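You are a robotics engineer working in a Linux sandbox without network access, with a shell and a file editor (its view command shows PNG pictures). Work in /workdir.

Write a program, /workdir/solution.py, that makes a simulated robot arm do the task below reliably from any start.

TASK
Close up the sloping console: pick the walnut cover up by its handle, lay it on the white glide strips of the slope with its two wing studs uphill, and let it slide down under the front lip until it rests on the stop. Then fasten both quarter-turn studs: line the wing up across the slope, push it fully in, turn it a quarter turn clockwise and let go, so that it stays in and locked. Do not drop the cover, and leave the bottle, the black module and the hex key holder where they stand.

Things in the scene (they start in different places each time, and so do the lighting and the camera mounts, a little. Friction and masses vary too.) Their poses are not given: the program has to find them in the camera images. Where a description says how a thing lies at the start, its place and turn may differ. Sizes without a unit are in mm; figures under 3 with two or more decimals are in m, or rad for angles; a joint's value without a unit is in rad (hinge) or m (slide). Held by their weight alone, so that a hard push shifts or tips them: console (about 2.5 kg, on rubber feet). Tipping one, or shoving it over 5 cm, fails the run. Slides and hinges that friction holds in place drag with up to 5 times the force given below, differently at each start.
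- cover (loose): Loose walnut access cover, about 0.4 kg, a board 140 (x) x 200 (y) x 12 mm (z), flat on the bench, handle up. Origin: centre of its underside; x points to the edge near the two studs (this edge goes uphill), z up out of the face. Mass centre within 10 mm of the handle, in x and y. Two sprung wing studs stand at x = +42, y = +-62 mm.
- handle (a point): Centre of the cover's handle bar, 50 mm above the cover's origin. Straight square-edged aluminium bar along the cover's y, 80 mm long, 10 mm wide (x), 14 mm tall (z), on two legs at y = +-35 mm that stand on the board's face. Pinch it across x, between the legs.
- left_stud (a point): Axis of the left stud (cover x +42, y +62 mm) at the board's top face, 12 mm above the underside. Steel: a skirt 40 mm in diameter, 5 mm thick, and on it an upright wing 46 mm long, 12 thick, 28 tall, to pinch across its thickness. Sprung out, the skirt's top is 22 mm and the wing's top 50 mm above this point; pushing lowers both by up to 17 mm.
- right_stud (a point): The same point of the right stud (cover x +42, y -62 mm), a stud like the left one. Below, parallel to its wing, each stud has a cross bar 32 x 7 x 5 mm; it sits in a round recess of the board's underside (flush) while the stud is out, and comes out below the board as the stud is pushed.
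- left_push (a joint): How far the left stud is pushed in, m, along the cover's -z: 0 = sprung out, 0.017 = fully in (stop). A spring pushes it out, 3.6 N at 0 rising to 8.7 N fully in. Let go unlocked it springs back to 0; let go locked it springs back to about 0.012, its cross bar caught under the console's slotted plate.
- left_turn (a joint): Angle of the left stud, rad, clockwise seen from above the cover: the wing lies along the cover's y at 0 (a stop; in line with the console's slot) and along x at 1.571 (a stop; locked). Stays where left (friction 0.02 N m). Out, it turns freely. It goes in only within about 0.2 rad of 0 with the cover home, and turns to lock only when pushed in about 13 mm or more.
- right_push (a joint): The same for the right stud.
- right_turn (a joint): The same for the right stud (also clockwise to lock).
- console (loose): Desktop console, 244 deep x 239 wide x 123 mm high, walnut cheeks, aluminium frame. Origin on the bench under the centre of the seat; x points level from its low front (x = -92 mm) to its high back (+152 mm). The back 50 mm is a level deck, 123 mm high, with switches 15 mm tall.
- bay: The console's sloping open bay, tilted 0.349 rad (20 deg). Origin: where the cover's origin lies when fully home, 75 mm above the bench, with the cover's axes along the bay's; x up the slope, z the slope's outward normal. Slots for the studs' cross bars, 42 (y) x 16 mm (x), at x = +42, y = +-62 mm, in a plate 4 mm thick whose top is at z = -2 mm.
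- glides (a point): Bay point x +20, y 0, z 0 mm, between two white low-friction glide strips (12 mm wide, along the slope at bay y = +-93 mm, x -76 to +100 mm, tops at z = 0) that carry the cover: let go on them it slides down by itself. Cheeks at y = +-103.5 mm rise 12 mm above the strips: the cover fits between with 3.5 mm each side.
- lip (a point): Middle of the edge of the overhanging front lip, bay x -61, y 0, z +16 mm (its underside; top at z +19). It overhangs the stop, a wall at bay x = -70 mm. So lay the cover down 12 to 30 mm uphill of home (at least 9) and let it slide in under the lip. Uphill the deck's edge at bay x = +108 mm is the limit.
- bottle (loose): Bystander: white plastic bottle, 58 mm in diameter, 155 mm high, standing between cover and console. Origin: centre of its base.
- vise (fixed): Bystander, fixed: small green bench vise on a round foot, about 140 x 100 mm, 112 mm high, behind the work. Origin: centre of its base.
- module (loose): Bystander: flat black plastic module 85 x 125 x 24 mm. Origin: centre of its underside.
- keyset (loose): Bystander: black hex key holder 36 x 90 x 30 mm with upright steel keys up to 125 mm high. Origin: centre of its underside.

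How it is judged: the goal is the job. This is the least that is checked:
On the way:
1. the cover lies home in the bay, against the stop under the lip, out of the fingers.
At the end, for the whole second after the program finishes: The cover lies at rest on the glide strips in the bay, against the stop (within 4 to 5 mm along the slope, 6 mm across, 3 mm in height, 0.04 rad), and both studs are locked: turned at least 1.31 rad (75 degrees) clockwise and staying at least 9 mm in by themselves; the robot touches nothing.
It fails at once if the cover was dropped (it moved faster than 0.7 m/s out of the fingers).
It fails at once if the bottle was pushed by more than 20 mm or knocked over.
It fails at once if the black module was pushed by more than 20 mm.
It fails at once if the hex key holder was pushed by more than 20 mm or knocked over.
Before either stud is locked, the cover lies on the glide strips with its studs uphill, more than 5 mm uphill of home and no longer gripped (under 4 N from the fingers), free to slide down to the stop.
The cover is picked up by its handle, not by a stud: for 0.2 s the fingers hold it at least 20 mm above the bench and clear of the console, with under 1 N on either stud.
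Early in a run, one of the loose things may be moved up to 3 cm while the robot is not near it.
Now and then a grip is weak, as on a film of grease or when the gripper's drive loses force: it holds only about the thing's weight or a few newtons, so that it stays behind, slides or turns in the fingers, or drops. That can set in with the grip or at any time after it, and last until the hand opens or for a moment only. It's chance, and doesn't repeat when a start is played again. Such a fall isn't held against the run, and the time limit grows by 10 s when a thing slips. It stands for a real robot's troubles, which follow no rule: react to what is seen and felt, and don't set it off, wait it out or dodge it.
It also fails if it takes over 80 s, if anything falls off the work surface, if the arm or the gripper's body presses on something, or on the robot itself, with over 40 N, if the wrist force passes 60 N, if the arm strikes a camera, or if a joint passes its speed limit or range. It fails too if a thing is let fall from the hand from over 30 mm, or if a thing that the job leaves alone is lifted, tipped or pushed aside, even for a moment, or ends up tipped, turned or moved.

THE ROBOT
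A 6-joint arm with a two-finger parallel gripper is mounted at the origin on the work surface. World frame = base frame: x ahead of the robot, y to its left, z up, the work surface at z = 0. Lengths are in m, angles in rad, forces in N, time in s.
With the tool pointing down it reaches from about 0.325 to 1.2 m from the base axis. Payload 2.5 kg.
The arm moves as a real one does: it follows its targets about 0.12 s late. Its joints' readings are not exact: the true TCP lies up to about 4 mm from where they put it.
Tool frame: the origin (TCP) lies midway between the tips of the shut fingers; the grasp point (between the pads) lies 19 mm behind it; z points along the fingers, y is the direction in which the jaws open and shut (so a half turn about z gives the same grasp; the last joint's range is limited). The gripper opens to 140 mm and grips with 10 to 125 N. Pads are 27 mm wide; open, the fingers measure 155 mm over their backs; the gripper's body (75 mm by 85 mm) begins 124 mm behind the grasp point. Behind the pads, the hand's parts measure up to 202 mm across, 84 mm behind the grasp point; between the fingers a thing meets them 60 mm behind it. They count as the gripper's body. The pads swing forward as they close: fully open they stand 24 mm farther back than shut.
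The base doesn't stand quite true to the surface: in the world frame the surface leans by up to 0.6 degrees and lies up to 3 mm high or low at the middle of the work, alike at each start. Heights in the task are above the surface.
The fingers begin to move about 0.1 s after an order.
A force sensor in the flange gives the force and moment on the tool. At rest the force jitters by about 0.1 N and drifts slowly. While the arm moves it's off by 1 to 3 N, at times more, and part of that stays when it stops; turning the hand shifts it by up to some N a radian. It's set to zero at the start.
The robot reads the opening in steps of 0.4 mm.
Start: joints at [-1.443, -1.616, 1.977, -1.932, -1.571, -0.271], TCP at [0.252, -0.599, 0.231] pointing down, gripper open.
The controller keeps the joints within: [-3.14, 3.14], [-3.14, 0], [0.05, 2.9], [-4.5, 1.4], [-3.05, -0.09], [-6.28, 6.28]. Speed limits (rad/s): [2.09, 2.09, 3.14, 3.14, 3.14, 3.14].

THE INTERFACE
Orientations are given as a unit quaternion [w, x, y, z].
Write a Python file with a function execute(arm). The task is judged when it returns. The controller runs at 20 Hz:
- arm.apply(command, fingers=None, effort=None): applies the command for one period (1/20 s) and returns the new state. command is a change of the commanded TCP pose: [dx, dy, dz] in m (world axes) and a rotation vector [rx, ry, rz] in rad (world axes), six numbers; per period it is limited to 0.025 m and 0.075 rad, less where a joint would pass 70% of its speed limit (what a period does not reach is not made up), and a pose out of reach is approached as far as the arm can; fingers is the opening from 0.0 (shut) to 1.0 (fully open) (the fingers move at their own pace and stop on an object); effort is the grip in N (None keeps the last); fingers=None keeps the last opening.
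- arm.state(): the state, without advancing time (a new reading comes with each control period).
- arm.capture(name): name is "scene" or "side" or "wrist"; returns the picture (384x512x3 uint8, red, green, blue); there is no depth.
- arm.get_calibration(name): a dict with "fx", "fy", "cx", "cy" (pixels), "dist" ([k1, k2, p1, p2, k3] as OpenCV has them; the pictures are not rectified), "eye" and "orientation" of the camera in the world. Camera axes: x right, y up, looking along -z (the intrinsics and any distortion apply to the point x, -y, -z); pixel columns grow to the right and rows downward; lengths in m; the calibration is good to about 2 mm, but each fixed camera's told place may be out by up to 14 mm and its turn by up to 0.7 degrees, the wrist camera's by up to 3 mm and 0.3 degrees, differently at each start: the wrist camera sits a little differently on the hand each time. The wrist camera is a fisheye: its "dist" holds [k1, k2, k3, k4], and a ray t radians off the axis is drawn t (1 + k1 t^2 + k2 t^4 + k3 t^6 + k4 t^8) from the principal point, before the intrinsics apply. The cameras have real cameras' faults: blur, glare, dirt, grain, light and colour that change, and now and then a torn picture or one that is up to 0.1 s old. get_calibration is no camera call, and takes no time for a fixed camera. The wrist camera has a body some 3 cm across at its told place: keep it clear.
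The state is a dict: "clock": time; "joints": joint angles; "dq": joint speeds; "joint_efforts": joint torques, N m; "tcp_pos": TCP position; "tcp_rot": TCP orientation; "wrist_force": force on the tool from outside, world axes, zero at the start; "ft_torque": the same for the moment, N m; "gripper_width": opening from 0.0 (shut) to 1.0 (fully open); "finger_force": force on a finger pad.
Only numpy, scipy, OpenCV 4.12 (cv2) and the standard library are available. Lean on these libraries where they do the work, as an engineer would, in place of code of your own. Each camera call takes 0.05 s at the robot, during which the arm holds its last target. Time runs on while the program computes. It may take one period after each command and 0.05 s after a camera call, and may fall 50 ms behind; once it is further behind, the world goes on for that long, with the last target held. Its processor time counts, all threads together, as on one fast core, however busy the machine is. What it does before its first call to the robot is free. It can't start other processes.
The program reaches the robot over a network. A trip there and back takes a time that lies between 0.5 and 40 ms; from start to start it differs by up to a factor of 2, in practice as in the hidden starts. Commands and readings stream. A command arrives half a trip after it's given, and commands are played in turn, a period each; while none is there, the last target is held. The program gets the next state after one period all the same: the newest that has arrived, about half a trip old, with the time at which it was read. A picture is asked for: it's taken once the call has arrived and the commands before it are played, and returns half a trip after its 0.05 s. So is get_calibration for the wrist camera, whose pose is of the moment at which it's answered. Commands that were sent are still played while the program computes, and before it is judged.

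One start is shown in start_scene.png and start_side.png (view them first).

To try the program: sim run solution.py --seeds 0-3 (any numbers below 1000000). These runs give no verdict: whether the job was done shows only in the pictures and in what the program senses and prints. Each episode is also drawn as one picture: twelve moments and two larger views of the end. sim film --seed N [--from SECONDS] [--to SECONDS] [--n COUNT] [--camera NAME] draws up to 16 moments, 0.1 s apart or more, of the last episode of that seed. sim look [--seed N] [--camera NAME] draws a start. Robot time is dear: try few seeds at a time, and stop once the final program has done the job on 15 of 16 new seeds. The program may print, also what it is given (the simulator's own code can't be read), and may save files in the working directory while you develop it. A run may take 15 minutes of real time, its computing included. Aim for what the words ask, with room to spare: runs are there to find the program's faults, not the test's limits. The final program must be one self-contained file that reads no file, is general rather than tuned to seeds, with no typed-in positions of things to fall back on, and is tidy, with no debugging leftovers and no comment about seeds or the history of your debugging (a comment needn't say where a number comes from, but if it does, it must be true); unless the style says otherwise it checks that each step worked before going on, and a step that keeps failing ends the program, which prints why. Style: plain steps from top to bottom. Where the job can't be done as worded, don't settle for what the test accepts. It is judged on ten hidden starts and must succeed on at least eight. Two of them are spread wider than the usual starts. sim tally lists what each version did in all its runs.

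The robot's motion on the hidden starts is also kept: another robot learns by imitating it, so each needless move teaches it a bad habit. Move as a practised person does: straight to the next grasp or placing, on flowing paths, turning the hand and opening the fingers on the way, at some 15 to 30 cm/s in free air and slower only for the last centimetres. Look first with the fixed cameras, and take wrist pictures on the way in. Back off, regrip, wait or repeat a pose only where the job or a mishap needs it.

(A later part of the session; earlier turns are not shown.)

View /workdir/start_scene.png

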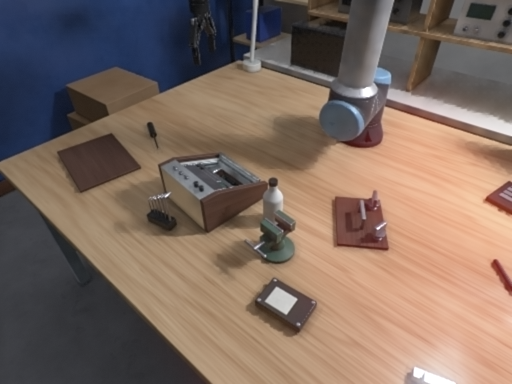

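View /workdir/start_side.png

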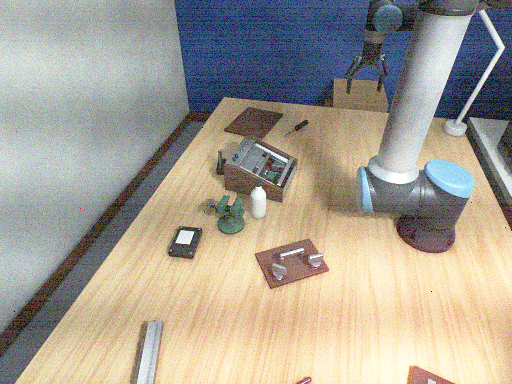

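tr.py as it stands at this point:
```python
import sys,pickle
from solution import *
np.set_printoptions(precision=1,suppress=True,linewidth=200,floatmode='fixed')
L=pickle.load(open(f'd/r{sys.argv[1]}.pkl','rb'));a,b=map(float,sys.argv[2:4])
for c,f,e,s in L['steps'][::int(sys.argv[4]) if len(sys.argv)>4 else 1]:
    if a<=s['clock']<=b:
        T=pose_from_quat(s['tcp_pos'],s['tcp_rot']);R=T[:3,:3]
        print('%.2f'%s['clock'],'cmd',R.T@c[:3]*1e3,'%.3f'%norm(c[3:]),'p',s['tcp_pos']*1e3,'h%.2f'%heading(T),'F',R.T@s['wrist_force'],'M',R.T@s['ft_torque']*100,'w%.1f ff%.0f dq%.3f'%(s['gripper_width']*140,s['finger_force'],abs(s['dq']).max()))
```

```bash
cd /workdir; python3 tr.py 2 3 17.5
```

View /workdir/pics/film_23_2.png

```text
3.12 cmd [0.3 0.4 1.1] 0.000 p [ 562.0 -120.0  170.0] h-1.18 F [0.2 0.3 0.4] M [ 0.4 -0.8 -0.7] w139.9 ff0 dq0.002
3.17 cmd [0.9 1.3 4.0] 0.001 p [ 562.0 -120.2  169.7] h-1.18 F [ 0.2  0.1 -0.4] M [ 2.2 -3.4 -0.7] w139.9 ff0 dq0.030
3.23 cmd [1.6 2.3 6.9] 0.002 p [ 561.8 -120.7  168.5] h-1.18 F [ 0.5 -0.1 -0.9] M [ 5.6 -4.6  0.5] w132.1 ff0 dq0.099
3.27 cmd [1.8 2.7 8.0] 0.003 p [ 561.2 -122.0  165.2] h-1.18 F [-0.1 -0.4 -0.5] M [ 6.0 -4.1 -0.6] w119.6 ff0 dq0.195
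3.33 cmd [1.8 2.6 8.0] 0.003 p [ 560.0 -123.8  159.6] h-1.18 F [ 0.8 -0.5 -1.2] M [ 2.7 -2.0 -0.5] w107.2 ff0 dq0.267
3.38 cmd [1.8 2.5 8.1] 0.003 p [ 558.5 -126.1  152.6] h-1.18 F [ 0.3  0.4 -1.5] M [ 0.9 -1.5 -0.5] w94.8 ff0 dq0.307
3.42 cmd [1.6 2.3 8.2] 0.003 p [ 556.8 -128.6  144.9] h-1.19 F [ 0.3  0.5 -0.5] M [-1.4 -0.2 -1.0] w82.4 ff0 dq0.329
3.48 cmd [1.5 2.1 8.3] 0.003 p [ 555.1 -131.1  136.9] h-1.19 F [-0.2  0.9 -0.1] M [-3.1  1.0 -0.1] w69.6 ff0 dq0.343
3.52 cmd [1.3 1.8 8.4] 0.003 p [ 553.5 -133.5  128.8] h-1.19 F [ 0.2 -0.6 -0.6] M [-3.4  1.8 -0.8] w57.2 ff0 dq0.354
3.58 cmd [1.1 1.6 8.4] 0.003 p [ 552.1 -135.7  120.6] h-1.20 F [ 0.1 -0.7 -0.9] M [-4.5  1.0 -0.4] w44.7 ff0 dq0.363
3.62 cmd [0.9 1.3 8.5] 0.003 p [ 550.8 -137.6  112.3] h-1.20 F [ 1.4  1.0 -0.1] M [-4.5  1.2  0.6] w36.6 ff0 dq0.372
3.67 cmd [0.8 1.1 8.5] 0.002 p [ 549.7 -139.4  103.9] h-1.20 F [ 1.5  1.3 -1.0] M [-3.9  1.6 -0.5] w35.9 ff0 dq0.379
3.73 cmd [0.6 0.8 8.6] 0.000 p [ 548.8 -140.8   95.4] h-1.20 F [ 0.6  1.2 -1.1] M [-4.2  1.1  0.5] w35.9 ff0 dq0.385
3.77 cmd [0.4 0.6 8.6] 0.000 p [ 548.0 -142.0   86.9] h-1.21 F [-1.0  0.8 -0.6] M [-5.2  0.8  0.1] w35.9 ff0 dq0.394
3.83 cmd [0.2 0.3 8.6] 0.000 p [ 547.4 -143.0   78.3] h-1.21 F [-0.0  0.2 -0.7] M [-3.5  1.0 -0.3] w35.9 ff0 dq0.398
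3.88 cmd [0.1 0.1 8.6] 0.000 p [ 547.0 -143.7   69.7] h-1.21 F [-0.4  0.4 -1.3] M [-3.9  1.1 -1.4] w35.9 ff0 dq0.402
3.92 cmd [-0.0  0.0  8.6] 0.000 p [ 546.7 -144.1   61.1] h-1.21 F [-0.4 -0.4 -1.1] M [-3.5  0.6  0.3] w35.9 ff0 dq0.406
3.98 cmd [-0.0  0.0  8.6] 0.000 p [ 546.5 -144.3   52.5] h-1.21 F [-0.4 -0.3 -0.3] M [-1.4  0.3  0.2] w35.9 ff0 dq0.411
4.03 cmd [-0.0  0.0  7.4] 0.000 p [ 546.5 -144.4   43.8] h-1.21 F [ 0.9 -0.5  0.7] M [-0.4  0.5 -1.1] w35.9 ff0 dq0.411
4.08 cmd [ 0.0 -0.0  4.3] 0.000 p [ 546.4 -144.4   35.5] h-1.21 F [ 1.2 -1.1  1.0] M [-0.0  1.0 -0.1] w35.9 ff0 dq0.380
4.12 cmd [ 0.0 -0.0  1.2] 0.000 p [ 546.2 -144.4   28.3] h-1.21 F [0.4 1.1 0.9] M [-0.8  1.0 -0.9] w35.9 ff0 dq0.290
4.17 cmd [0.0 0.0 0.0] 0.000 p [ 546.0 -144.3   23.2] h-1.21 F [-0.5  1.4  1.2] M [-2.0 -1.2 -0.4] w35.9 ff0 dq0.178
4.22 cmd [0.0 0.0 0.0] 0.000 p [ 545.9 -144.2   20.5] h-1.21 F [-0.2 -0.2  0.7] M [-3.2 -0.9 -0.3] w35.9 ff0 dq0.089
4.28 cmd [0.0 0.0 0.0] 0.000 p [ 546.0 -144.3   19.4] h-1.21 F [ 0.2 -0.4  0.2] M [-1.5 -0.5 -0.2] w28.0 ff0 dq0.040
4.33 cmd [0.0 0.0 0.0] 0.000 p [ 546.1 -144.3   19.0] h-1.21 F [ 0.5 -0.4  0.1] M [-1.0 -0.8  0.3] w15.6 ff0 dq0.017
4.38 cmd [0.0 0.0 0.0] 0.000 p [ 546.5 -144.5   19.1] h-1.21 F [ 0.4 -2.0  1.8] M [20.5 -1.3 -0.3] w8.2 ff59 dq0.015
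4.42 cmd [0.0 0.0 0.0] 0.000 p [ 546.5 -144.5   19.1] h-1.21 F [-1.1  0.8 -7.0] M [-33.3 -48.9   0.6] w8.2 ff60 dq0.002
4.47 cmd [0.0 0.0 0.0] 0.000 p [ 546.5 -144.5   19.1] h-1.21 F [-1.4  0.6 -6.4] M [-35.8 -53.1   0.7] w8.2 ff60 dq0.002
4.53 cmd [ 0.0  0.0 -0.5] 0.000 p [ 546.5 -144.5   19.1] h-1.21 F [-0.9 -0.0 -5.6] M [-30.4 -45.5   1.2] w8.2 ff60 dq0.003
4.58 cmd [ 0.0  0.0 -2.4] 0.000 p [ 546.5 -144.5   19.2] h-1.21 F [ 0.6 -1.5  1.9] M [11.6 15.7  0.1] w8.2 ff59 dq0.021
4.62 cmd [ 0.0  0.0 -5.5] 0.000 p [ 546.0 -144.3   19.6] h-1.21 F [ 0.5 -0.3  5.6] M [-3.9 -3.0 -0.0] w8.2 ff59 dq0.076
4.67 cmd [-0.0  0.0 -9.2] 0.000 p [ 545.7 -144.1   21.7] h-1.21 F [ 0.4 -0.1  6.0] M [-1.9 -0.9 -0.9] w8.2 ff59 dq0.178
4.72 cmd [ -0.0   0.0 -12.4] 0.000 p [ 545.5 -144.0   26.4] h-1.21 F [ 0.6 -0.6  7.0] M [-2.0 -0.2 -0.2] w8.2 ff58 dq0.315
4.78 cmd [ -0.0   0.0 -14.2] 0.000 p [ 545.4 -143.9   34.2] h-1.21 F [ 0.8 -1.4  7.7] M [-4.0 -0.7 -1.0] w8.2 ff58 dq0.457
4.83 cmd [ -0.0   0.0 -14.7] 0.000 p [ 545.5 -144.0   45.0] h-1.21 F [-0.8 -0.7  7.3] M [-4.1  0.2 -0.1] w8.2 ff58 dq0.567
4.88 cmd [ -0.0   0.0 -14.7] 0.000 p [ 545.7 -144.1   57.8] h-1.21 F [ 1.1 -0.7  5.4] M [-3.6  1.1 -0.7] w8.2 ff59 dq0.632
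4.92 cmd [ -0.0   0.0 -14.7] 0.000 p [ 546.0 -144.2   71.9] h-1.21 F [0.5 1.3 5.8] M [-2.4  2.7 -0.2] w8.2 ff59 dq0.657
4.97 cmd [ -0.0   0.0 -14.7] 0.000 p [ 546.1 -144.3   86.4] h-1.21 F [0.5 1.1 6.9] M [-2.7  2.6 -0.8] w8.2 ff59 dq0.666
5.03 cmd [ -0.0   0.0 -14.7] 0.000 p [ 546.3 -144.4  101.1] h-1.21 F [0.7 0.5 5.9] M [-2.6  1.3  0.0] w8.2 ff59 dq0.665
5.08 cmd [ -0.0   0.0 -14.7] 0.000 p [ 546.3 -144.4  115.8] h-1.21 F [ 0.3 -0.4  6.1] M [-3.9  1.3 -1.1] w8.2 ff59 dq0.657
5.12 cmd [ -0.9  -0.1 -14.7] 0.000 p [ 546.3 -144.4  130.6] h-1.21 F [1.9 0.4 5.5] M [-3.6  3.2 -0.3] w8.2 ff59 dq0.650
5.17 cmd [ -3.1  -0.4 -14.4] 0.005 p [ 546.3 -144.1  145.3] h-1.21 F [1.4 0.6 5.8] M [-4.5 13.7 -0.3] w8.2 ff59 dq0.639
5.22 cmd [ -6.0  -0.8 -13.4] 0.012 p [ 546.1 -143.1  160.0] h-1.21 F [ 1.7 -0.3  5.8] M [-6.3 27.8 -0.7] w8.2 ff59 dq0.609
5.28 cmd [ -9.4  -1.3 -11.3] 0.013 p [ 545.5 -140.4  174.4] h-1.21 F [ 2.3 -0.7  3.6] M [-7.2 40.0 -0.0] w8.2 ff59 dq0.552
5.33 cmd [-12.2  -1.6  -8.1] 0.015 p [ 544.5 -135.2  187.8] h-1.22 F [ 2.6 -0.7  4.0] M [-10.2  45.8  -0.6] w8.2 ff59 dq0.472
5.38 cmd [-13.8  -1.7  -4.8] 0.016 p [ 542.8 -127.2  199.5] h-1.23 F [1.2 0.4 3.6] M [-12.3  42.2  -0.8] w8.2 ff59 dq0.401
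5.42 cmd [-14.5  -1.6  -2.1] 0.018 p [ 540.4 -116.7  208.5] h-1.24 F [0.8 0.3 2.2] M [-13.7  31.8   0.1] w8.2 ff59 dq0.494
5.47 cmd [-14.7  -1.3  -0.3] 0.019 p [ 537.6 -104.2  214.7] h-1.25 F [2.0 0.1 2.8] M [-14.1  19.0  -0.2] w8.2 ff59 dq0.565
5.53 cmd [-14.7  -1.1   0.1] 0.020 p [534.4 -90.7 218.1] h-1.27 F [0.3 2.3 2.7] M [-16.4   9.8  -0.4] w8.2 ff59 dq0.618
5.58 cmd [-14.7  -0.9   0.1] 0.021 p [531.2 -76.6 219.6] h-1.28 F [-1.0  1.0  3.1] M [-21.6   3.5  -0.5] w8.2 ff59 dq0.663
5.62 cmd [-14.7  -0.7   0.1] 0.022 p [527.7 -62.2 220.1] h-1.30 F [0.2 0.5 3.7] M [-27.7   0.6  -1.0] w8.2 ff59 dq0.701
5.67 cmd [-14.7  -0.4   0.1] 0.022 p [524.3 -47.9 220.2] h-1.32 F [ 1.4 -0.1  5.2] M [-32.1   0.5  -1.5] w8.2 ff59 dq0.737
5.72 cmd [-14.7  -0.2   0.1] 0.023 p [521.0 -33.5 220.2] h-1.34 F [ 1.5 -0.4  3.4] M [-37.3   0.8  -0.6] w8.2 ff59 dq0.774
5.78 cmd [-14.7   0.1   0.0] 0.024 p [517.7 -19.1 220.1] h-1.35 F [1.5 0.4 3.2] M [-41.4   1.3  -1.0] w8.2 ff59 dq0.808
5.83 cmd [-14.7   0.4   0.0] 0.024 p [514.4  -4.7 220.0] h-1.37 F [0.5 0.4 4.6] M [-47.2   0.9  -1.4] w8.2 ff59 dq0.847
5.88 cmd [-14.7   0.7  -0.0] 0.024 p [511.1   9.7 219.9] h-1.39 F [2.7 0.4 4.0] M [-51.2   1.4  -0.2] w8.2 ff59 dq0.884
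5.92 cmd [-14.7   1.0  -0.1] 0.025 p [507.8  24.0 219.9] h-1.41 F [2.5 2.0 3.5] M [-57.9   0.7  -0.7] w8.2 ff59 dq0.921
5.97 cmd [-14.7   1.3  -0.1] 0.025 p [504.5  38.4 219.8] h-1.43 F [-0.1  1.5  4.8] M [-62.9   2.1  -1.1] w8.2 ff59 dq0.957
6.03 cmd [-14.7   1.6  -0.2] 0.025 p [501.2  52.7 219.7] h-1.45 F [0.2 0.9 3.2] M [-67.7  -0.0  -0.7] w8.2 ff59 dq0.993
6.08 cmd [-14.6   1.9  -0.3] 0.025 p [497.9  67.1 219.6] h-1.47 F [0.6 2.2 2.4] M [-72.7   1.9  -0.9] w8.2 ff59 dq1.027
6.12 cmd [-14.6   2.1  -0.4] 0.024 p [494.6  81.5 219.5] h-1.49 F [0.9 0.9 3.9] M [-78.9   1.2  -1.0] w8.2 ff59 dq1.060
6.17 cmd [-14.5   2.4  -0.4] 0.024 p [491.3  95.8 219.4] h-1.51 F [-0.2  0.8  3.7] M [-83.3   1.7   0.3] w8.2 ff59 dq1.090
6.22 cmd [-14.5   2.7  -0.5] 0.023 p [488.1 110.2 219.3] h-1.53 F [0.8 1.7 4.2] M [-89.1   2.0  -1.2] w8.2 ff59 dq1.114
6.28 cmd [-14.4   3.0  -0.6] 0.023 p [484.8 124.5 219.2] h-1.56 F [3.1 1.5 4.3] M [-94.4   2.4  -1.5] w8.2 ff59 dq1.137
6.33 cmd [-14.4   3.3  -0.7] 0.022 p [481.5 138.9 219.3] h-1.57 F [0.2 1.6 4.3] M [-96.6   2.4  -0.7] w8.2 ff59 dq1.152
6.38 cmd [-14.3   3.5  -0.9] 0.021 p [478.2 153.2 219.1] h-1.59 F [-0.3  1.9  4.5] M [-105.3    2.1   -0.5] w8.2 ff59 dq1.163
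6.42 cmd [-14.2   3.8  -1.0] 0.020 p [474.9 167.6 219.0] h-1.61 F [1.6 1.4 4.7] M [-109.1    1.4   -1.1] w8.2 ff59 dq1.168
6.47 cmd [-14.2   4.0  -1.1] 0.019 p [471.5 181.9 218.9] h-1.63 F [-0.2  0.4  3.5] M [-113.1    1.9   -1.7] w8.2 ff59 dq1.163
6.53 cmd [-14.1   4.2  -1.2] 0.018 p [468.2 196.3 218.8] h-1.65 F [2.0 0.4 5.4] M [-117.4    2.3   -1.2] w8.2 ff59 dq1.156
6.58 cmd [-14.0   4.4  -1.3] 0.017 p [464.9 210.6 218.8] h-1.66 F [1.3 1.2 6.1] M [-121.8    2.0   -0.9] w8.2 ff59 dq1.138
6.62 cmd [-13.9   4.6  -1.4] 0.016 p [461.6 225.0 218.7] h-1.68 F [2.6 2.2 4.0] M [-126.2    1.4   -1.0] w8.2 ff59 dq1.115
6.67 cmd [-13.4   4.6  -1.5] 0.014 p [458.4 239.3 218.7] h-1.69 F [1.3 2.8 5.2] M [-130.1   -0.1   -1.9] w8.2 ff59 dq1.083
6.72 cmd [-11.6   4.2  -1.4] 0.011 p [455.1 253.5 218.6] h-1.71 F [-1.5  1.4  4.9] M [-137.4   -9.2   -0.2] w8.2 ff59 dq1.026
6.78 cmd [-8.6  3.2 -1.1] 0.007 p [451.9 267.1 218.6] h-1.72 F [-1.6  2.3  4.5] M [-146.7  -24.6   -1.1] w8.2 ff59 dq0.917
6.83 cmd [-5.1  2.0 -0.7] 0.004 p [449.1 279.2 218.5] h-1.73 F [-1.7  1.2  3.5] M [-155.8  -40.0   -1.9] w8.2 ff59 dq0.745
6.88 cmd [-2.2  0.9 -0.3] 0.002 p [446.8 288.8 218.5] h-1.74 F [-1.2  1.7  2.0] M [-161.1  -46.6   -2.1] w8.2 ff59 dq0.539
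6.92 cmd [-0.5  0.2 -0.1] 0.000 p [445.2 295.5 218.4] h-1.74 F [-1.4  2.0  2.5] M [-159.6  -42.5   -2.8] w8.2 ff59 dq0.336
6.97 cmd [0.0 0.0 0.0] 0.000 p [444.3 299.4 218.4] h-1.74 F [-0.0  3.0  3.7] M [-156.2  -29.4   -1.9] w8.2 ff59 dq0.178
7.03 cmd [0.0 0.0 0.0] 0.000 p [443.8 301.3 218.4] h-1.74 F [-0.4  2.2  3.9] M [-149.0  -16.0   -2.2] w8.2 ff59 dq0.084
7.08 cmd [0.0 0.0 0.0] 0.000 p [443.6 302.1 218.4] h-1.74 F [0.5 2.0 4.0] M [-144.2   -7.2   -2.6] w8.2 ff59 dq0.036
7.12 cmd [0.0 0.0 0.0] 0.000 p [443.6 302.4 218.4] h-1.74 F [0.9 1.9 3.9] M [-143.1   -1.9   -1.6] w8.2 ff59 dq0.017
7.17 cmd [0.0 0.0 0.0] 0.000 p [443.6 302.5 218.4] h-1.74 F [0.6 1.9 3.9] M [-141.6    0.4   -2.0] w8.2 ff59 dq0.008
7.38 cmd [0.6 0.1 1.0] 0.000 p [443.6 302.5 218.4] h-1.75 F [1.0 2.3 3.6] M [-143.9    0.5   -1.3] w8.2 ff59 dq0.004
7.42 cmd [2.2 0.4 3.8] 0.001 p [443.7 302.3 218.2] h-1.75 F [0.9 2.5 3.1] M [-145.1   -7.7   -1.7] w8.2 ff59 dq0.030
7.47 cmd [3.8 0.7 6.5] 0.002 p [444.0 301.6 217.1] h-1.75 F [0.5 2.1 1.9] M [-140.5  -14.9   -2.1] w8.2 ff59 dq0.103
7.53 cmd [4.4 0.8 7.5] 0.002 p [444.6 299.6 214.0] h-1.75 F [-0.5  0.7  1.3] M [-137.9  -16.4   -2.3] w8.2 ff59 dq0.198
7.58 cmd [4.4 0.8 7.5] 0.002 p [445.4 296.5 209.0] h-1.75 F [0.1 0.5 2.2] M [-137.9  -11.4   -1.4] w8.2 ff59 dq0.274
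7.62 cmd [4.3 0.7 7.6] 0.002 p [446.2 292.4 202.6] h-1.75 F [0.7 1.7 3.0] M [-140.7   -3.0   -1.7] w8.2 ff59 dq0.316
7.67 cmd [4.1 0.7 7.7] 0.002 p [447.1 288.0 195.5] h-1.75 F [1.3 1.1 3.3] M [-142.6    1.6   -1.3] w8.2 ff59 dq0.341
7.72 cmd [3.9 0.6 7.8] 0.002 p [448.1 283.5 188.2] h-1.75 F [1.7 2.6 4.8] M [-142.5    4.8   -2.2] w8.2 ff59 dq0.358
7.78 cmd [3.5 0.6 8.0] 0.002 p [449.3 279.1 180.7] h-1.76 F [0.0 3.1 4.1] M [-142.1    7.0   -0.4] w8.2 ff59 dq0.374
7.83 cmd [3.1 0.5 8.2] 0.002 p [450.6 274.9 173.2] h-1.76 F [2.2 2.6 2.5] M [-143.8    8.3   -1.3] w8.2 ff59 dq0.391
7.88 cmd [2.5 0.4 8.4] 0.002 p [452.0 271.0 165.5] h-1.76 F [2.1 2.5 3.1] M [-143.3   10.4   -1.2] w8.2 ff59 dq0.408
7.92 cmd [1.7 0.3 8.6] 0.002 p [453.7 267.4 157.7] h-1.76 F [1.7 2.5 2.7] M [-142.8   12.5   -2.4] w8.2 ff59 dq0.428
7.97 cmd [0.5 0.1 8.7] 0.002 p [455.6 264.4 149.7] h-1.76 F [1.8 2.4 2.7] M [-143.7   16.7   -0.6] w8.2 ff59 dq0.448
8.03 cmd [ 0.1 -0.0  7.6] 0.002 p [457.8 262.1 141.6] h-1.77 F [1.5 2.2 3.0] M [-142.6   16.0   -1.1] w8.2 ff59 dq0.464
8.07 cmd [ 0.0 -0.0  4.4] 0.001 p [460.2 260.5 133.7] h-1.77 F [1.0 2.3 2.9] M [-140.5    9.0   -1.9] w8.2 ff59 dq0.437
8.12 cmd [ 0.0 -0.0  1.2] 0.000 p [462.3 259.6 126.9] h-1.77 F [0.4 1.0 4.3] M [-139.4    4.1   -1.2] w8.2 ff59 dq0.340
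8.18 cmd [0.0 0.0 0.0] 0.000 p [463.7 258.9 122.0] h-1.77 F [1.4 2.1 5.7] M [-145.4    5.8   -1.1] w8.2 ff59 dq0.206
8.22 cmd [0.0 0.0 0.0] 0.000 p [464.5 258.6 119.4] h-1.77 F [1.4 2.4 4.9] M [-144.6    5.1   -1.1] w8.2 ff59 dq0.101
8.28 cmd [0.0 0.0 0.0] 0.000 p [464.9 258.6 118.4] h-1.77 F [1.3 2.3 4.2] M [-142.9    3.7   -1.7] w8.2 ff59 dq0.047
8.32 cmd [0.0 0.0 0.0] 0.000 p [465.2 258.6 118.1] h-1.77 F [0.7 2.1 4.0] M [-140.7    2.9   -1.4] w8.2 ff59 dq0.019
8.38 cmd [0.0 0.0 0.0] 0.000 p [465.3 258.6 117.9] h-1.77 F [0.8 2.4 3.8] M [-141.2    3.3   -0.7] w8.2 ff59 dq0.009
8.48 cmd [ 0.0 -0.0  0.4] 0.000 p [465.4 258.6 117.9] h-1.77 F [1.0 1.9 3.8] M [-141.3    3.7   -1.4] w8.2 ff59 dq0.004
8.53 cmd [ 0.0 -0.0  1.4] 0.000 p [465.5 258.6 117.9] h-1.77 F [0.7 2.2 3.2] M [-143.5    3.5   -1.1] w8.2 ff59 dq0.017
8.58 cmd [ 0.0 -0.0  2.4] 0.000 p [465.7 258.6 117.5] h-1.77 F [1.0 2.2 3.8] M [-142.4    3.3   -0.8] w8.2 ff59 dq0.051
8.63 cmd [ 0.0 -0.0  2.7] 0.000 p [466.1 258.5 116.4] h-1.77 F [1.4 1.9 3.3] M [-141.7    4.6   -2.7] w8.2 ff59 dq0.094
8.68 cmd [ 0.0 -0.0  2.7] 0.000 p [466.8 258.4 114.7] h-1.77 F [0.6 1.7 3.3] M [-140.5    2.6   -1.9] w8.2 ff59 dq0.130
8.73 cmd [ 0.0 -0.0  2.7] 0.000 p [467.6 258.2 112.5] h-1.77 F [1.0 1.6 4.9] M [-141.3    4.0   -1.4] w8.2 ff59 dq0.148
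8.78 cmd [ 0.0 -0.0  2.7] 0.000 p [468.5 258.0 110.0] h-1.77 F [1.2 2.0 3.9] M [-141.4    3.8   -1.8] w8.2 ff59 dq0.155
8.83 cmd [ 0.0 -0.0  2.4] 0.000 p [469.4 257.8 107.5] h-1.77 F [1.5 1.9 3.1] M [-142.0    3.7   -2.0] w8.2 ff59 dq0.159
8.88 cmd [ 0.0 -0.0  1.4] 0.000 p [470.2 257.6 105.0] h-1.77 F [0.9 2.1 4.1] M [-140.6    3.6   -1.5] w8.2 ff59 dq0.146
8.93 cmd [ 0.0 -0.0  0.4] 0.000 p [471.0 257.4 102.9] h-1.77 F [0.5 1.9 4.6] M [-141.6    3.5   -0.9] w8.2 ff59 dq0.114
8.98 cmd [-0.0 -0.0  0.5] 0.000 p [471.5 257.2 101.4] h-1.77 F [1.0 2.0 4.1] M [-143.9    4.9   -0.8] w8.2 ff59 dq0.071
9.03 cmd [-0.0 -0.0  0.5] 0.000 p [471.8 257.1 100.5] h-1.77 F [0.9 2.7 4.0] M [-141.4    3.9   -1.3] w8.2 ff59 dq0.049
9.08 cmd [-0.0 -0.0  0.5] 0.000 p [472.1 257.1  99.9] h-1.77 F [0.6 2.0 3.9] M [-142.4    3.6   -0.8] w8.2 ff59 dq0.040
9.13 cmd [-0.0 -0.0  0.5] 0.000 p [472.3 257.1  99.4] h-1.77 F [1.2 2.2 4.0] M [-141.7    3.3   -1.9] w8.2 ff59 dq0.032
9.18 cmd [-0.0 -0.0  0.5] 0.000 p [472.5 257.0  98.9] h-1.77 F [1.0 1.9 4.0] M [-141.9    3.5   -1.5] w8.2 ff59 dq0.031
9.23 cmd [-0.0 -0.0  0.5] 0.000 p [472.6 257.0  98.4] h-1.77 F [1.0 2.0 3.8] M [-142.3    3.7   -1.6] w8.2 ff59 dq0.029
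9.28 cmd [-0.0 -0.0  0.5] 0.000 p [472.8 257.0  98.0] h-1.77 F [1.2 2.0 2.8] M [-139.7   10.5   -0.6] w8.2 ff59 dq0.032
9.33 cmd [-0.0 -0.0  0.5] 0.000 p [473.1 257.0  97.6] h-1.77 F [0.7 2.4 1.0] M [-141.2   17.5   -0.5] w8.2 ff59 dq0.031
9.38 cmd [-0.0 -0.0  0.5] 0.000 p [473.3 257.0  97.2] h-1.77 F [ 0.5  2.9 -1.9] M [-150.0   23.5    2.4] w8.2 ff59 dq0.032
9.43 cmd [0.0 0.0 0.0] 0.000 p [473.8 257.0  97.1] h-1.77 F [  1.7   5.1 -20.8] M [-249.5  100.8    0.9] w8.2 ff62 dq0.034
9.48 cmd [0.0 0.0 0.0] 0.000 p [474.3 257.1  97.3] h-1.77 F [  2.8   6.4 -24.8] M [-267.6  113.6    1.1] w8.2 ff62 dq0.018
9.53 cmd [0.0 0.0 0.0] 0.000 p [474.2 257.1  96.9] h-1.77 F [ 1.3  0.5 -0.7] M [-85.8   2.0  -2.5] w16.0 ff0 dq0.009
9.58 cmd [0.0 0.0 0.0] 0.000 p [474.1 257.0  96.6] h-1.77 F [ 1.1  0.5 -0.5] M [-83.8   2.1  -1.4] w28.4 ff0 dq0.005
< truncated lines 127-159 >
....30 cmd [0.0 0.0 5.4] 0.000 p [487.9 318.0 158.0] h-2.46 F [ 1.9  0.5 -1.4] M [-61.6  53.2  -2.8] w28.0 ff0 dq0.247
11.35 cmd [0.0 0.0 5.4] 0.000 p [489.5 317.6 153.1] h-2.46 F [ 2.5  0.7 -0.4] M [-61.3  53.7  -2.7] w28.0 ff0 dq0.261
11.40 cmd [0.0 0.0 5.4] 0.000 p [491.2 317.2 148.1] h-2.46 F [ 1.8 -0.3 -1.1] M [-62.6  53.3  -2.4] w28.0 ff0 dq0.267
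11.45 cmd [0.0 0.0 5.4] 0.000 p [492.9 316.8 143.0] h-2.46 F [ 1.6  0.1 -1.0] M [-61.4  53.2  -3.0] w28.0 ff0 dq0.270
11.50 cmd [0.0 0.0 5.4] 0.000 p [494.7 316.3 137.9] h-2.46 F [ 2.2  0.5 -0.5] M [-62.6  53.0  -3.1] w28.0 ff0 dq0.274
11.55 cmd [0.0 0.0 4.7] 0.000 p [496.5 315.9 132.8] h-2.46 F [ 1.5  0.1 -1.1] M [-62.5  52.6  -3.5] w28.0 ff0 dq0.272
11.60 cmd [0.0 0.0 2.7] 0.000 p [498.1 315.5 127.8] h-2.46 F [ 1.9  0.4 -0.2] M [-62.1  52.1  -2.8] w28.0 ff0 dq0.251
11.65 cmd [0.0 0.0 0.7] 0.000 p [499.5 315.1 123.5] h-2.46 F [ 2.1 -0.2  0.4] M [-61.1  52.7  -3.1] w28.0 ff0 dq0.194
11.70 cmd [0.0 0.0 0.0] 0.000 p [500.4 314.8 120.5] h-2.46 F [1.7 0.4 0.4] M [-62.3  53.2  -2.4] w28.0 ff0 dq0.116
11.75 cmd [0.0 0.0 0.0] 0.000 p [500.9 314.7 118.9] h-2.46 F [ 1.1  0.0 -0.1] M [-62.0  53.5  -2.3] w28.0 ff0 dq0.057
11.80 cmd [0.0 0.0 0.0] 0.000 p [501.2 314.6 118.2] h-2.46 F [ 1.5  0.6 -0.8] M [-62.3  54.2  -2.1] w20.2 ff0 dq0.025
11.85 cmd [0.0 0.0 0.0] 0.000 p [501.5 314.6 118.2] h-2.46 F [ 2.0 -1.4 -4.7] M [-22.4  92.3   4.3] w10.6 ff33 dq0.012
11.90 cmd [0.0 0.0 0.0] 0.000 p [501.6 314.6 118.1] h-2.46 F [ 2.7 -0.6 -4.2] M [-36.9  96.2   5.1] w10.6 ff33 dq0.004
11.95 cmd [0.0 0.0 0.0] 0.000 p [501.6 314.6 118.1] h-2.46 F [ 2.6 -0.7 -4.4] M [-36.9  99.1   4.2] w10.6 ff33 dq0.003
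12.00 cmd [0.0 0.0 0.0] 0.002 p [501.6 314.7 118.1] h-2.46 F [ 2.4 -0.6 -4.0] M [-37.2  98.5   4.3] w10.6 ff33 dq0.004
12.05 cmd [0.0 0.0 0.0] 0.011 p [501.6 314.7 118.1] h-2.46 F [ 2.6 -0.8 -4.0] M [-36.1  99.5   5.8] w10.6 ff33 dq0.034
12.10 cmd [0.0 0.0 0.0] 0.026 p [501.6 314.7 118.1] h-2.46 F [ 2.4 -0.2 -3.8] M [-44.2  91.9   5.3] w10.6 ff33 dq0.138
12.15 cmd [0.0 0.0 0.0] 0.043 p [501.6 314.7 118.1] h-2.45 F [ 2.2  0.1 -3.9] M [-38.2  94.8   5.8] w10.6 ff33 dq0.338
12.20 cmd [0.0 0.0 0.0] 0.057 p [501.6 314.7 118.1] h-2.42 F [ 2.9 -1.0 -4.0] M [-26.3  86.7   5.5] w10.6 ff33 dq0.609
12.25 cmd [0.0 0.0 0.0] 0.066 p [501.6 314.7 118.1] h-2.39 F [ 2.4 -1.2 -3.3] M [-19.1  81.6   5.1] w10.6 ff33 dq0.889
12.30 cmd [0.0 0.0 0.0] 0.068 p [501.7 314.7 118.2] h-2.34 F [ 2.4 -0.8 -4.1] M [-20.1  75.2   6.3] w10.6 ff33 dq1.112
12.35 cmd [0.0 0.0 0.0] 0.068 p [501.7 314.7 118.2] h-2.28 F [ 2.3 -0.4 -4.2] M [-26.1  71.8   6.9] w10.6 ff33 dq1.242
12.40 cmd [0.0 0.0 0.0] 0.068 p [501.7 314.7 118.2] h-2.22 F [ 2.0  0.4 -4.5] M [-35.4  67.9   5.8] w10.6 ff33 dq1.301
12.45 cmd [0.0 0.0 0.0] 0.068 p [501.7 314.7 118.3] h-2.16 F [ 2.3  0.2 -4.0] M [-47.9  67.4   6.2] w10.6 ff33 dq1.322
12.50 cmd [0.0 0.0 0.0] 0.066 p [501.7 314.7 118.3] h-2.09 F [ 3.3 -0.4 -3.3] M [-61.5  57.1   5.9] w10.6 ff33 dq1.328
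12.55 cmd [0.0 0.0 0.0] 0.057 p [501.7 314.7 118.2] h-2.03 F [ 2.9  0.7 -3.2] M [-85.0  52.7   6.3] w10.6 ff33 dq1.299
12.60 cmd [0.0 0.0 0.0] 0.043 p [501.7 314.7 118.2] h-1.97 F [ 3.0  2.1 -3.5] M [-104.3   49.8    5.3] w10.6 ff33 dq1.202
12.65 cmd [0.0 0.0 0.0] 0.026 p [501.6 314.7 118.1] h-1.92 F [ 2.1  1.5 -4.5] M [-116.6   44.7    5.0] w10.6 ff33 dq1.011
12.70 cmd [0.0 0.0 0.0] 0.011 p [501.5 314.7 118.1] h-1.87 F [ 2.5  1.1 -4.6] M [-121.7   40.2    4.3] w10.6 ff33 dq0.748
12.75 cmd [0.0 0.0 0.0] 0.002 p [501.5 314.7 118.0] h-1.84 F [ 1.1  1.2 -3.9] M [-124.4   39.1    5.2] w10.6 ff33 dq0.476
12.80 cmd [-0.0 -0.0  0.3] 0.000 p [501.5 314.7 118.0] h-1.83 F [ 1.0  1.8 -3.9] M [-127.6   38.6    5.3] w10.6 ff33 dq0.256
12.85 cmd [-0.0 -0.0  1.2] 0.000 p [501.5 314.7 117.9] h-1.82 F [ 1.5  2.2 -4.8] M [-137.2   44.2    5.1] w10.6 ff33 dq0.119
12.90 cmd [-0.0 -0.0  2.0] 0.000 p [501.7 314.6 117.6] h-1.81 F [ 1.9  2.6 -4.5] M [-148.8   55.1    6.0] w10.6 ff33 dq0.059
12.95 cmd [ 0.0 -0.0  2.3] 0.000 p [502.0 314.6 116.6] h-1.81 F [ 2.6  1.8 -4.9] M [-151.7   57.5    5.9] w10.6 ff33 dq0.071
13.00 cmd [0.0 0.0 2.3] 0.000 p [502.6 314.5 115.2] h-1.81 F [ 2.4  2.2 -5.0] M [-156.3   57.4    6.7] w10.6 ff33 dq0.097
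13.05 cmd [0.0 0.0 2.3] 0.000 p [503.2 314.4 113.3] h-1.81 F [ 1.4  2.2 -5.7] M [-159.0   55.9    6.0] w10.6 ff33 dq0.110
13.10 cmd [0.0 0.0 2.0] 0.000 p [504.0 314.2 111.2] h-1.81 F [ 1.8  2.1 -6.5] M [-161.2   59.1    6.3] w10.6 ff33 dq0.113
13.15 cmd [0.0 0.0 1.2] 0.000 p [504.7 314.0 109.1] h-1.81 F [ 2.2  2.0 -7.0] M [-161.7   61.2    6.1] w10.6 ff33 dq0.109
13.20 cmd [0.0 0.0 0.3] 0.000 p [505.3 313.9 107.4] h-1.81 F [ 2.2  2.4 -6.8] M [-153.1   58.9    6.7] w10.6 ff33 dq0.084
13.25 cmd [0.0 0.0 0.4] 0.000 p [505.8 313.8 106.1] h-1.81 F [ 1.6  2.6 -8.3] M [-152.8   59.2    6.7] w10.6 ff33 dq0.050
13.30 cmd [0.0 0.0 0.4] 0.000 p [506.1 313.7 105.4] h-1.81 F [ 2.0  2.8 -8.4] M [-161.1   66.6    6.8] w10.6 ff33 dq0.034
13.35 cmd [0.0 0.0 0.4] 0.000 p [506.3 313.7 104.8] h-1.81 F [ 2.7  2.9 -7.7] M [-166.8   72.9    6.6] w10.6 ff34 dq0.025
13.40 cmd [0.0 0.0 0.4] 0.000 p [506.4 313.7 104.4] h-1.81 F [ 3.0  2.5 -8.7] M [-170.3   77.4    5.9] w10.6 ff34 dq0.022
13.45 cmd [0.0 0.0 0.4] 0.000 p [506.6 313.6 104.0] h-1.81 F [ 3.1  3.3 -8.6] M [-172.0   78.4    5.1] w10.6 ff34 dq0.021
13.50 cmd [0.0 0.0 0.4] 0.000 p [506.7 313.6 103.7] h-1.81 F [ 2.6  2.6 -8.7] M [-166.8   70.7    5.4] w10.6 ff34 dq0.023
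13.55 cmd [0.0 0.0 0.4] 0.000 p [506.9 313.6 103.3] h-1.81 F [ 2.6  3.1 -8.5] M [-167.9   71.4    5.6] w10.6 ff34 dq0.022
13.60 cmd [0.0 0.0 0.4] 0.000 p [507.0 313.6 102.9] h-1.81 F [ 3.1  3.1 -9.0] M [-172.0   79.6    6.1] w10.6 ff34 dq0.021
13.65 cmd [0.0 0.0 0.4] 0.000 p [507.1 313.5 102.6] h-1.81 F [ 2.5  2.5 -9.1] M [-172.2   78.0    6.1] w10.6 ff34 dq0.021
13.70 cmd [0.0 0.0 0.4] 0.000 p [507.3 313.5 102.2] h-1.81 F [  3.3   3.1 -11.8] M [-180.3   89.3    5.4] w10.6 ff34 dq0.022
13.75 cmd [0.0 0.0 0.4] 0.000 p [507.6 313.6 102.1] h-1.81 F [  3.6   4.6 -21.3] M [-241.0  118.4    5.4] w10.6 ff35 dq0.026
13.80 cmd [-0.0 -0.0 -0.0] 0.003 p [507.9 313.7 102.0] h-1.81 F [  4.4   5.5 -27.5] M [-273.2  140.6    5.2] w10.6 ff36 dq0.024
13.85 cmd [-0.0 -0.0 -0.0] 0.011 p [508.2 313.8 102.0] h-1.81 F [  5.0   5.8 -30.9] M [-287.5  150.8    3.9] w10.6 ff37 dq0.030
13.90 cmd [-0.0 -0.0 -0.0] 0.026 p [508.3 313.8 102.1] h-1.82 F [  4.1   5.1 -31.1] M [-267.4  141.8   -4.3] w10.6 ff36 dq0.134
13.95 cmd [ 0.0  0.0 -0.0] 0.043 p [508.4 313.9 102.1] h-1.83 F [  3.9   5.5 -30.5] M [-251.8  123.6  -10.1] w10.6 ff36 dq0.329
14.00 cmd [ 0.0  0.0 -0.0] 0.057 p [508.4 313.9 102.1] h-1.85 F [  4.3   4.9 -29.3] M [-209.9  102.6  -10.5] w10.6 ff36 dq0.594
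14.05 cmd [ 0.0  0.0 -0.0] 0.066 p [508.5 313.9 102.2] h-1.88 F [  2.8   3.0 -27.5] M [-156.6   79.0  -10.5] w10.6 ff35 dq0.863
14.10 cmd [ 0.0  0.0 -0.0] 0.068 p [508.6 314.0 102.3] h-1.93 F [  2.5   1.2 -24.3] M [-96.7  47.9 -10.5] w10.6 ff35 dq1.078
14.15 cmd [ 0.0  0.0 -0.0] 0.068 p [508.8 314.0 102.4] h-1.99 F [  1.6   0.8 -22.1] M [-61.4   9.9 -11.1] w10.6 ff34 dq1.203
14.20 cmd [ 0.0  0.0 -0.0] 0.068 p [508.9 314.0 102.5] h-2.05 F [  2.0   1.4 -21.9] M [-27.0 -11.9 -10.4] w10.6 ff34 dq1.261
14.25 cmd [ 0.0  0.0 -0.0] 0.068 p [509.0 314.1 102.6] h-2.11 F [  1.9   1.1 -22.7] M [-12.5  -2.3 -10.9] w10.6 ff35 dq1.283
14.30 cmd [ 0.0  0.0 -0.0] 0.068 p [509.1 314.1 102.8] h-2.18 F [  1.2   0.5 -23.6] M [  4.4  13.2 -10.2] w10.6 ff35 dq1.290
14.35 cmd [ 0.0  0.0 -0.0] 0.068 p [509.2 314.0 103.0] h-2.25 F [  3.7   0.1 -24.6] M [ 24.5  29.1 -10.5] w10.6 ff35 dq1.291
14.40 cmd [ 0.0  0.0 -0.0] 0.068 p [509.3 314.0 103.1] h-2.31 F [  3.9  -1.0 -24.6] M [46.2 44.6 -9.9] w10.6 ff35 dq1.293
14.45 cmd [ 0.0  0.0 -0.0] 0.068 p [509.3 314.0 103.2] h-2.38 F [  3.2  -1.3 -23.9] M [ 85.2  27.5 -10.6] w10.6 ff35 dq1.294
14.50 cmd [ 0.0  0.0 -0.0] 0.068 p [509.4 313.9 103.2] h-2.45 F [  3.4  -2.2 -22.7] M [117.7  15.1 -11.5] w10.6 ff35 dq1.297
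14.55 cmd [ 0.0  0.0 -0.0] 0.068 p [509.4 313.8 103.3] h-2.51 F [  3.4  -1.6 -21.7] M [143.5   1.2 -11.1] w10.6 ff36 dq1.304
14.60 cmd [ 0.0  0.0 -0.0] 0.068 p [509.4 313.8 103.3] h-2.58 F [  2.5  -2.4 -22.4] M [154.9  -2.0 -10.3] w10.6 ff36 dq1.312
14.65 cmd [ 0.0  0.0 -0.0] 0.068 p [509.3 313.7 103.3] h-2.65 F [  2.4  -2.6 -22.2] M [167.9  -1.2 -10.4] w10.6 ff36 dq1.322
14.70 cmd [ 0.0  0.0 -0.0] 0.068 p [509.3 313.7 103.3] h-2.72 F [  2.1  -2.9 -21.8] M [145.9   7.6 -11.3] w10.6 ff36 dq1.333
14.75 cmd [ 0.0  0.0 -0.0] 0.068 p [509.2 313.7 103.3] h-2.79 F [  2.2  -3.6 -22.0] M [165.4  15.7 -11.4] w10.6 ff36 dq1.349
14.80 cmd [ 0.0  0.0 -0.0] 0.068 p [509.1 313.7 103.2] h-2.86 F [  3.7  -3.3 -21.8] M [158.0  34.7 -11.6] w10.6 ff36 dq1.365
14.85 cmd [ 0.0  0.0 -0.0] 0.068 p [509.0 313.7 103.2] h-2.92 F [  2.5  -2.6 -19.0] M [143.5  25.6 -10.2] w10.6 ff36 dq1.384
14.90 cmd [ 0.0  0.0 -0.0] 0.066 p [508.8 313.6 103.1] h-2.99 F [  1.8  -2.6 -17.3] M [117.2   5.1 -11.2] w10.6 ff36 dq1.398
14.95 cmd [ 0.0  0.0 -0.0] 0.057 p [508.7 313.6 103.0] h-3.06 F [  1.9  -2.3 -14.5] M [ 71.2 -19.8 -10.1] w10.6 ff36 dq1.385
15.00 cmd [ 0.0  0.0 -0.0] 0.043 p [508.5 313.7 102.8] h-3.13 F [  1.7  -0.4 -11.3] M [ 13.9 -12.9 -11.8] w10.6 ff36 dq1.294
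15.05 cmd [ 0.0  0.0 -0.0] 0.026 p [508.2 313.7 102.6] h3.10 F [ 1.4  0.6 -9.3] M [-23.5   3.8 -10.2] w10.6 ff35 dq1.099
15.10 cmd [ 0.0  0.0 -0.0] 0.011 p [508.0 313.7 102.5] h3.05 F [  3.2   1.7 -10.8] M [-42.5  26.7 -10.5] w10.6 ff35 dq0.821
15.15 cmd [ 0.0  0.0 -0.0] 0.003 p [507.9 313.8 102.4] h3.02 F [  2.0   1.2 -10.6] M [-49.6  46.1 -10.9] w10.6 ff34 dq0.522
15.20 cmd [0.0 0.0 0.0] 0.000 p [507.9 313.8 102.4] h3.00 F [ 2.0  1.5 -9.7] M [-50.9  56.2 -10.9] w10.6 ff34 dq0.281
15.25 cmd [0.0 0.0 0.0] 0.000 p [507.8 313.8 102.4] h2.99 F [ 2.4  0.9 -9.6] M [-51.0  66.1 -10.4] w10.6 ff34 dq0.132
15.30 cmd [0.0 0.0 0.0] 0.000 p [507.8 313.9 102.4] h2.99 F [ 2.3  2.9 -8.7] M [-116.4   82.5   -4.4] w18.5 ff4 dq0.060
15.35 cmd [0.0 0.0 0.0] 0.000 p [507.8 313.9 102.3] h2.98 F [ 2.8  4.2 -7.9] M [-169.1   81.4   -3.5] w30.9 ff4 dq0.028
15.40 cmd [0.0 0.0 0.0] 0.000 p [507.9 314.1 102.4] h2.98 F [ 2.0  6.4 -8.6] M [-231.7   85.0   -3.2] w43.3 ff4 dq0.012
15.45 cmd [0.0 0.0 0.0] 0.000 p [507.8 313.9 102.3] h2.98 F [ 1.8 -0.7 -0.8] M [-5.2 80.0 -2.5] w55.7 ff0 dq0.016
15.50 cmd [0.0 0.0 0.0] 0.000 p [507.4 313.6 101.8] h2.98 F [ 2.5 -0.2 -1.0] M [-2.1 82.2 -3.2] w57.9 ff0 dq0.005
15.55 cmd [-0.0  0.0 -0.9] 0.000 p [507.3 313.5 101.7] h2.98 F [ 2.1 -0.2 -0.8] M [-4.2 79.6 -3.7] w57.9 ff0 dq0.002
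15.60 cmd [-0.0 -0.0 -3.5] 0.000 p [507.2 313.4 101.8] h2.98 F [ 2.5 -0.5 -0.3] M [-5.6 79.9 -4.0] w57.9 ff0 dq0.029
15.65 cmd [ 0.0 -0.0 -7.1] 0.000 p [506.7 313.5 102.9] h2.98 F [ 1.9 -0.1  0.8] M [-4.9 78.4 -3.5] w57.9 ff0 dq0.108
15.70 cmd [ 0.0 -0.0 -9.7] 0.000 p [505.5 313.6 105.7] h2.98 F [ 1.8 -0.4  0.8] M [-4.6 80.0 -3.4] w57.9 ff0 dq0.239
15.75 cmd [  0.0  -0.0 -10.6] 0.000 p [503.5 314.0 111.1] h2.98 F [2.7 0.2 0.6] M [-3.1 80.2 -4.3] w57.9 ff0 dq0.367
15.80 cmd [  0.0  -0.0 -10.6] 0.000 p [500.8 314.6 118.8] h2.98 F [ 1.6  0.5 -0.3] M [-2.3 79.7 -3.4] w57.9 ff0 dq0.455
15.85 cmd [  0.0  -0.5 -10.6] 0.030 p [497.8 315.4 127.8] h2.98 F [ 2.4  0.1 -0.8] M [-6.0 81.4 -2.8] w57.9 ff0 dq0.504
15.90 cmd [ 0.2 -3.6 -9.8] 0.063 p [494.5 316.1 137.5] h2.99 F [ 2.0  1.6 -0.1] M [-16.4  86.0  -3.0] w57.9 ff0 dq0.566
15.95 cmd [ 0.5 -6.7 -6.0] 0.067 p [491.0 315.8 147.1] h3.02 F [ 0.4  1.0 -0.6] M [-29.0  86.0  -3.4] w57.9 ff0 dq0.810
16.00 cmd [ 1.0 -7.6 -2.5] 0.067 p [487.5 313.5 155.9] h3.07 F [ 2.7 -0.3 -1.3] M [-30.0  76.3  -3.2] w57.9 ff0 dq1.218
16.05 cmd [ 1.3 -7.3 -0.6] 0.067 p [484.4 308.9 162.5] h3.13 F [ 1.9  0.4 -2.3] M [-23.5  71.1  -3.4] w57.9 ff0 dq1.445
16.10 cmd [ 1.7 -6.8 -0.1] 0.067 p [481.8 302.8 166.4] h-3.09 F [ 2.7  1.2 -2.1] M [-18.0  69.4  -3.6] w57.9 ff0 dq1.547
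16.15 cmd [ 2.0 -6.4 -0.1] 0.067 p [479.7 296.1 168.3] h-3.02 F [ 3.2 -0.8 -0.5] M [-17.6  67.7  -3.4] w57.9 ff0 dq1.582
16.20 cmd [ 2.4 -6.1 -0.0] 0.067 p [477.9 289.2 168.9] h-2.95 F [ 2.5 -1.2  0.1] M [-21.2  65.1  -3.2] w57.9 ff0 dq1.587
16.25 cmd [ 2.8 -5.9 -0.0] 0.067 p [476.4 282.5 169.2] h-2.88 F [ 1.9 -0.4 -1.0] M [-24.9  62.6  -3.2] w57.9 ff0 dq1.580
16.30 cmd [ 3.2 -5.7 -0.0] 0.067 p [474.9 275.9 169.3] h-2.82 F [ 0.4  0.5 -1.1] M [-30.2  59.4  -3.2] w57.9 ff0 dq1.570
16.35 cmd [ 3.6 -5.5 -0.0] 0.067 p [473.6 269.4 169.3] h-2.75 F [-0.1 -0.9 -1.3] M [-35.6  55.9  -2.2] w57.9 ff0 dq1.562
16.40 cmd [ 4.0 -5.4  0.0] 0.067 p [472.2 263.0 169.3] h-2.68 F [ 0.7 -0.8  0.1] M [-40.2  52.3  -2.7] w57.9 ff0 dq1.560
16.45 cmd [ 4.5 -5.2  0.0] 0.067 p [470.9 256.6 169.3] h-2.61 F [2.0 0.2 0.4] M [-45.9  47.1  -2.8] w57.9 ff0 dq1.560
16.50 cmd [ 5.1 -5.2  0.0] 0.067 p [469.6 250.0 169.4] h-2.55 F [ 1.4 -0.6  0.4] M [-50.0  44.4  -2.0] w57.9 ff0 dq1.571
16.55 cmd [ 5.8 -5.2  0.0] 0.067 p [468.2 243.3 169.4] h-2.48 F [ 1.7 -0.4  0.3] M [-56.3  40.6  -2.5] w57.9 ff0 dq1.588
16.60 cmd [ 6.8 -5.3  0.1] 0.067 p [466.8 236.2 169.4] h-2.41 F [ 1.7 -0.2 -0.6] M [-61.7  35.3  -4.2] w57.9 ff0 dq1.614
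16.65 cmd [ 7.6 -5.1  0.1] 0.061 p [465.2 228.6 169.5] h-2.34 F [ 0.7  0.1 -0.4] M [-65.6  31.2  -1.8] w57.9 ff0 dq1.650
16.70 cmd [ 6.1 -3.6  0.0] 0.039 p [463.6 220.5 169.5] h-2.28 F [ 2.1  1.3 -1.2] M [-65.5  36.5  -3.0] w57.9 ff0 dq1.616
16.75 cmd [ 3.1 -1.6  0.0] 0.016 p [461.8 212.4 169.5] h-2.22 F [ 3.3  0.2 -1.7] M [-64.2  50.3  -3.4] w57.9 ff0 dq1.355
16.80 cmd [ 0.8 -0.4  0.0] 0.004 p [460.3 205.8 169.4] h-2.18 F [ 3.8  0.8 -0.3] M [-65.5  57.4  -3.3] w57.9 ff0 dq0.927
16.85 cmd [0.0 0.0 0.0] 0.000 p [459.4 201.4 169.4] h-2.16 F [ 2.8 -0.4 -0.4] M [-69.1  53.1  -2.4] w57.9 ff0 dq0.516
16.90 cmd [0.0 0.0 0.0] 0.000 p [458.9 199.1 169.4] h-2.14 F [ 2.5 -0.1 -2.0] M [-73.4  44.8  -2.5] w57.9 ff0 dq0.244
16.95 cmd [0.0 0.0 0.0] 0.000 p [458.7 198.0 169.4] h-2.14 F [ 1.6  0.1 -0.4] M [-74.4  35.5  -1.8] w57.9 ff0 dq0.108
17.00 cmd [0.0 0.0 0.0] 0.000 p [458.7 197.6 169.5] h-2.14 F [1.5 0.1 0.1] M [-73.9  33.0  -2.3] w57.9 ff0 dq0.047
17.05 cmd [0.0 0.0 0.0] 0.000 p [458.6 197.5 169.5] h-2.14 F [ 1.2  0.5 -0.1] M [-75.3  31.4  -3.1] w57.9 ff0 dq0.019
17.10 cmd [0.0 0.0 0.0] 0.000 p [458.6 197.4 169.5] h-2.13 F [ 0.9  0.7 -0.0] M [-74.8  30.6  -1.8] w57.9 ff0 dq0.009
17.21 cmd [ 0.0 -0.0  0.8] 0.000 p [458.6 197.4 169.5] h-2.13 F [ 1.2  0.8 -0.2] M [-76.2  30.2  -2.1] w57.9 ff0 dq0.004
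17.26 cmd [ 0.1 -0.0  2.7] 0.002 p [458.7 197.4 169.3] h-2.13 F [ 1.0  0.7 -0.7] M [-77.0  29.8  -2.5] w57.9 ff0 dq0.027
17.31 cmd [ 0.2 -0.1  4.7] 0.004 p [459.1 197.3 168.4] h-2.13 F [ 0.9  0.6 -1.3] M [-75.7  29.4  -1.8] w50.1 ff0 dq0.095
17.36 cmd [ 0.2 -0.1  5.5] 0.006 p [460.0 197.1 166.4] h-2.13 F [ 0.6  1.1 -1.9] M [-75.7  29.6  -2.1] w37.6 ff0 dq0.179
17.41 cmd [ 0.2 -0.1  5.5] 0.006 p [461.2 196.6 162.9] h-2.13 F [ 0.5  1.1 -1.2] M [-76.0  28.7  -2.2] w28.8 ff0 dq0.245
17.46 cmd [ 0.2 -0.1  5.5] 0.005 p [462.7 196.1 158.4] h-2.12 F [1.5 0.8 0.1] M [-76.1  28.7  -1.4] w28.0 ff0 dq0.283
```

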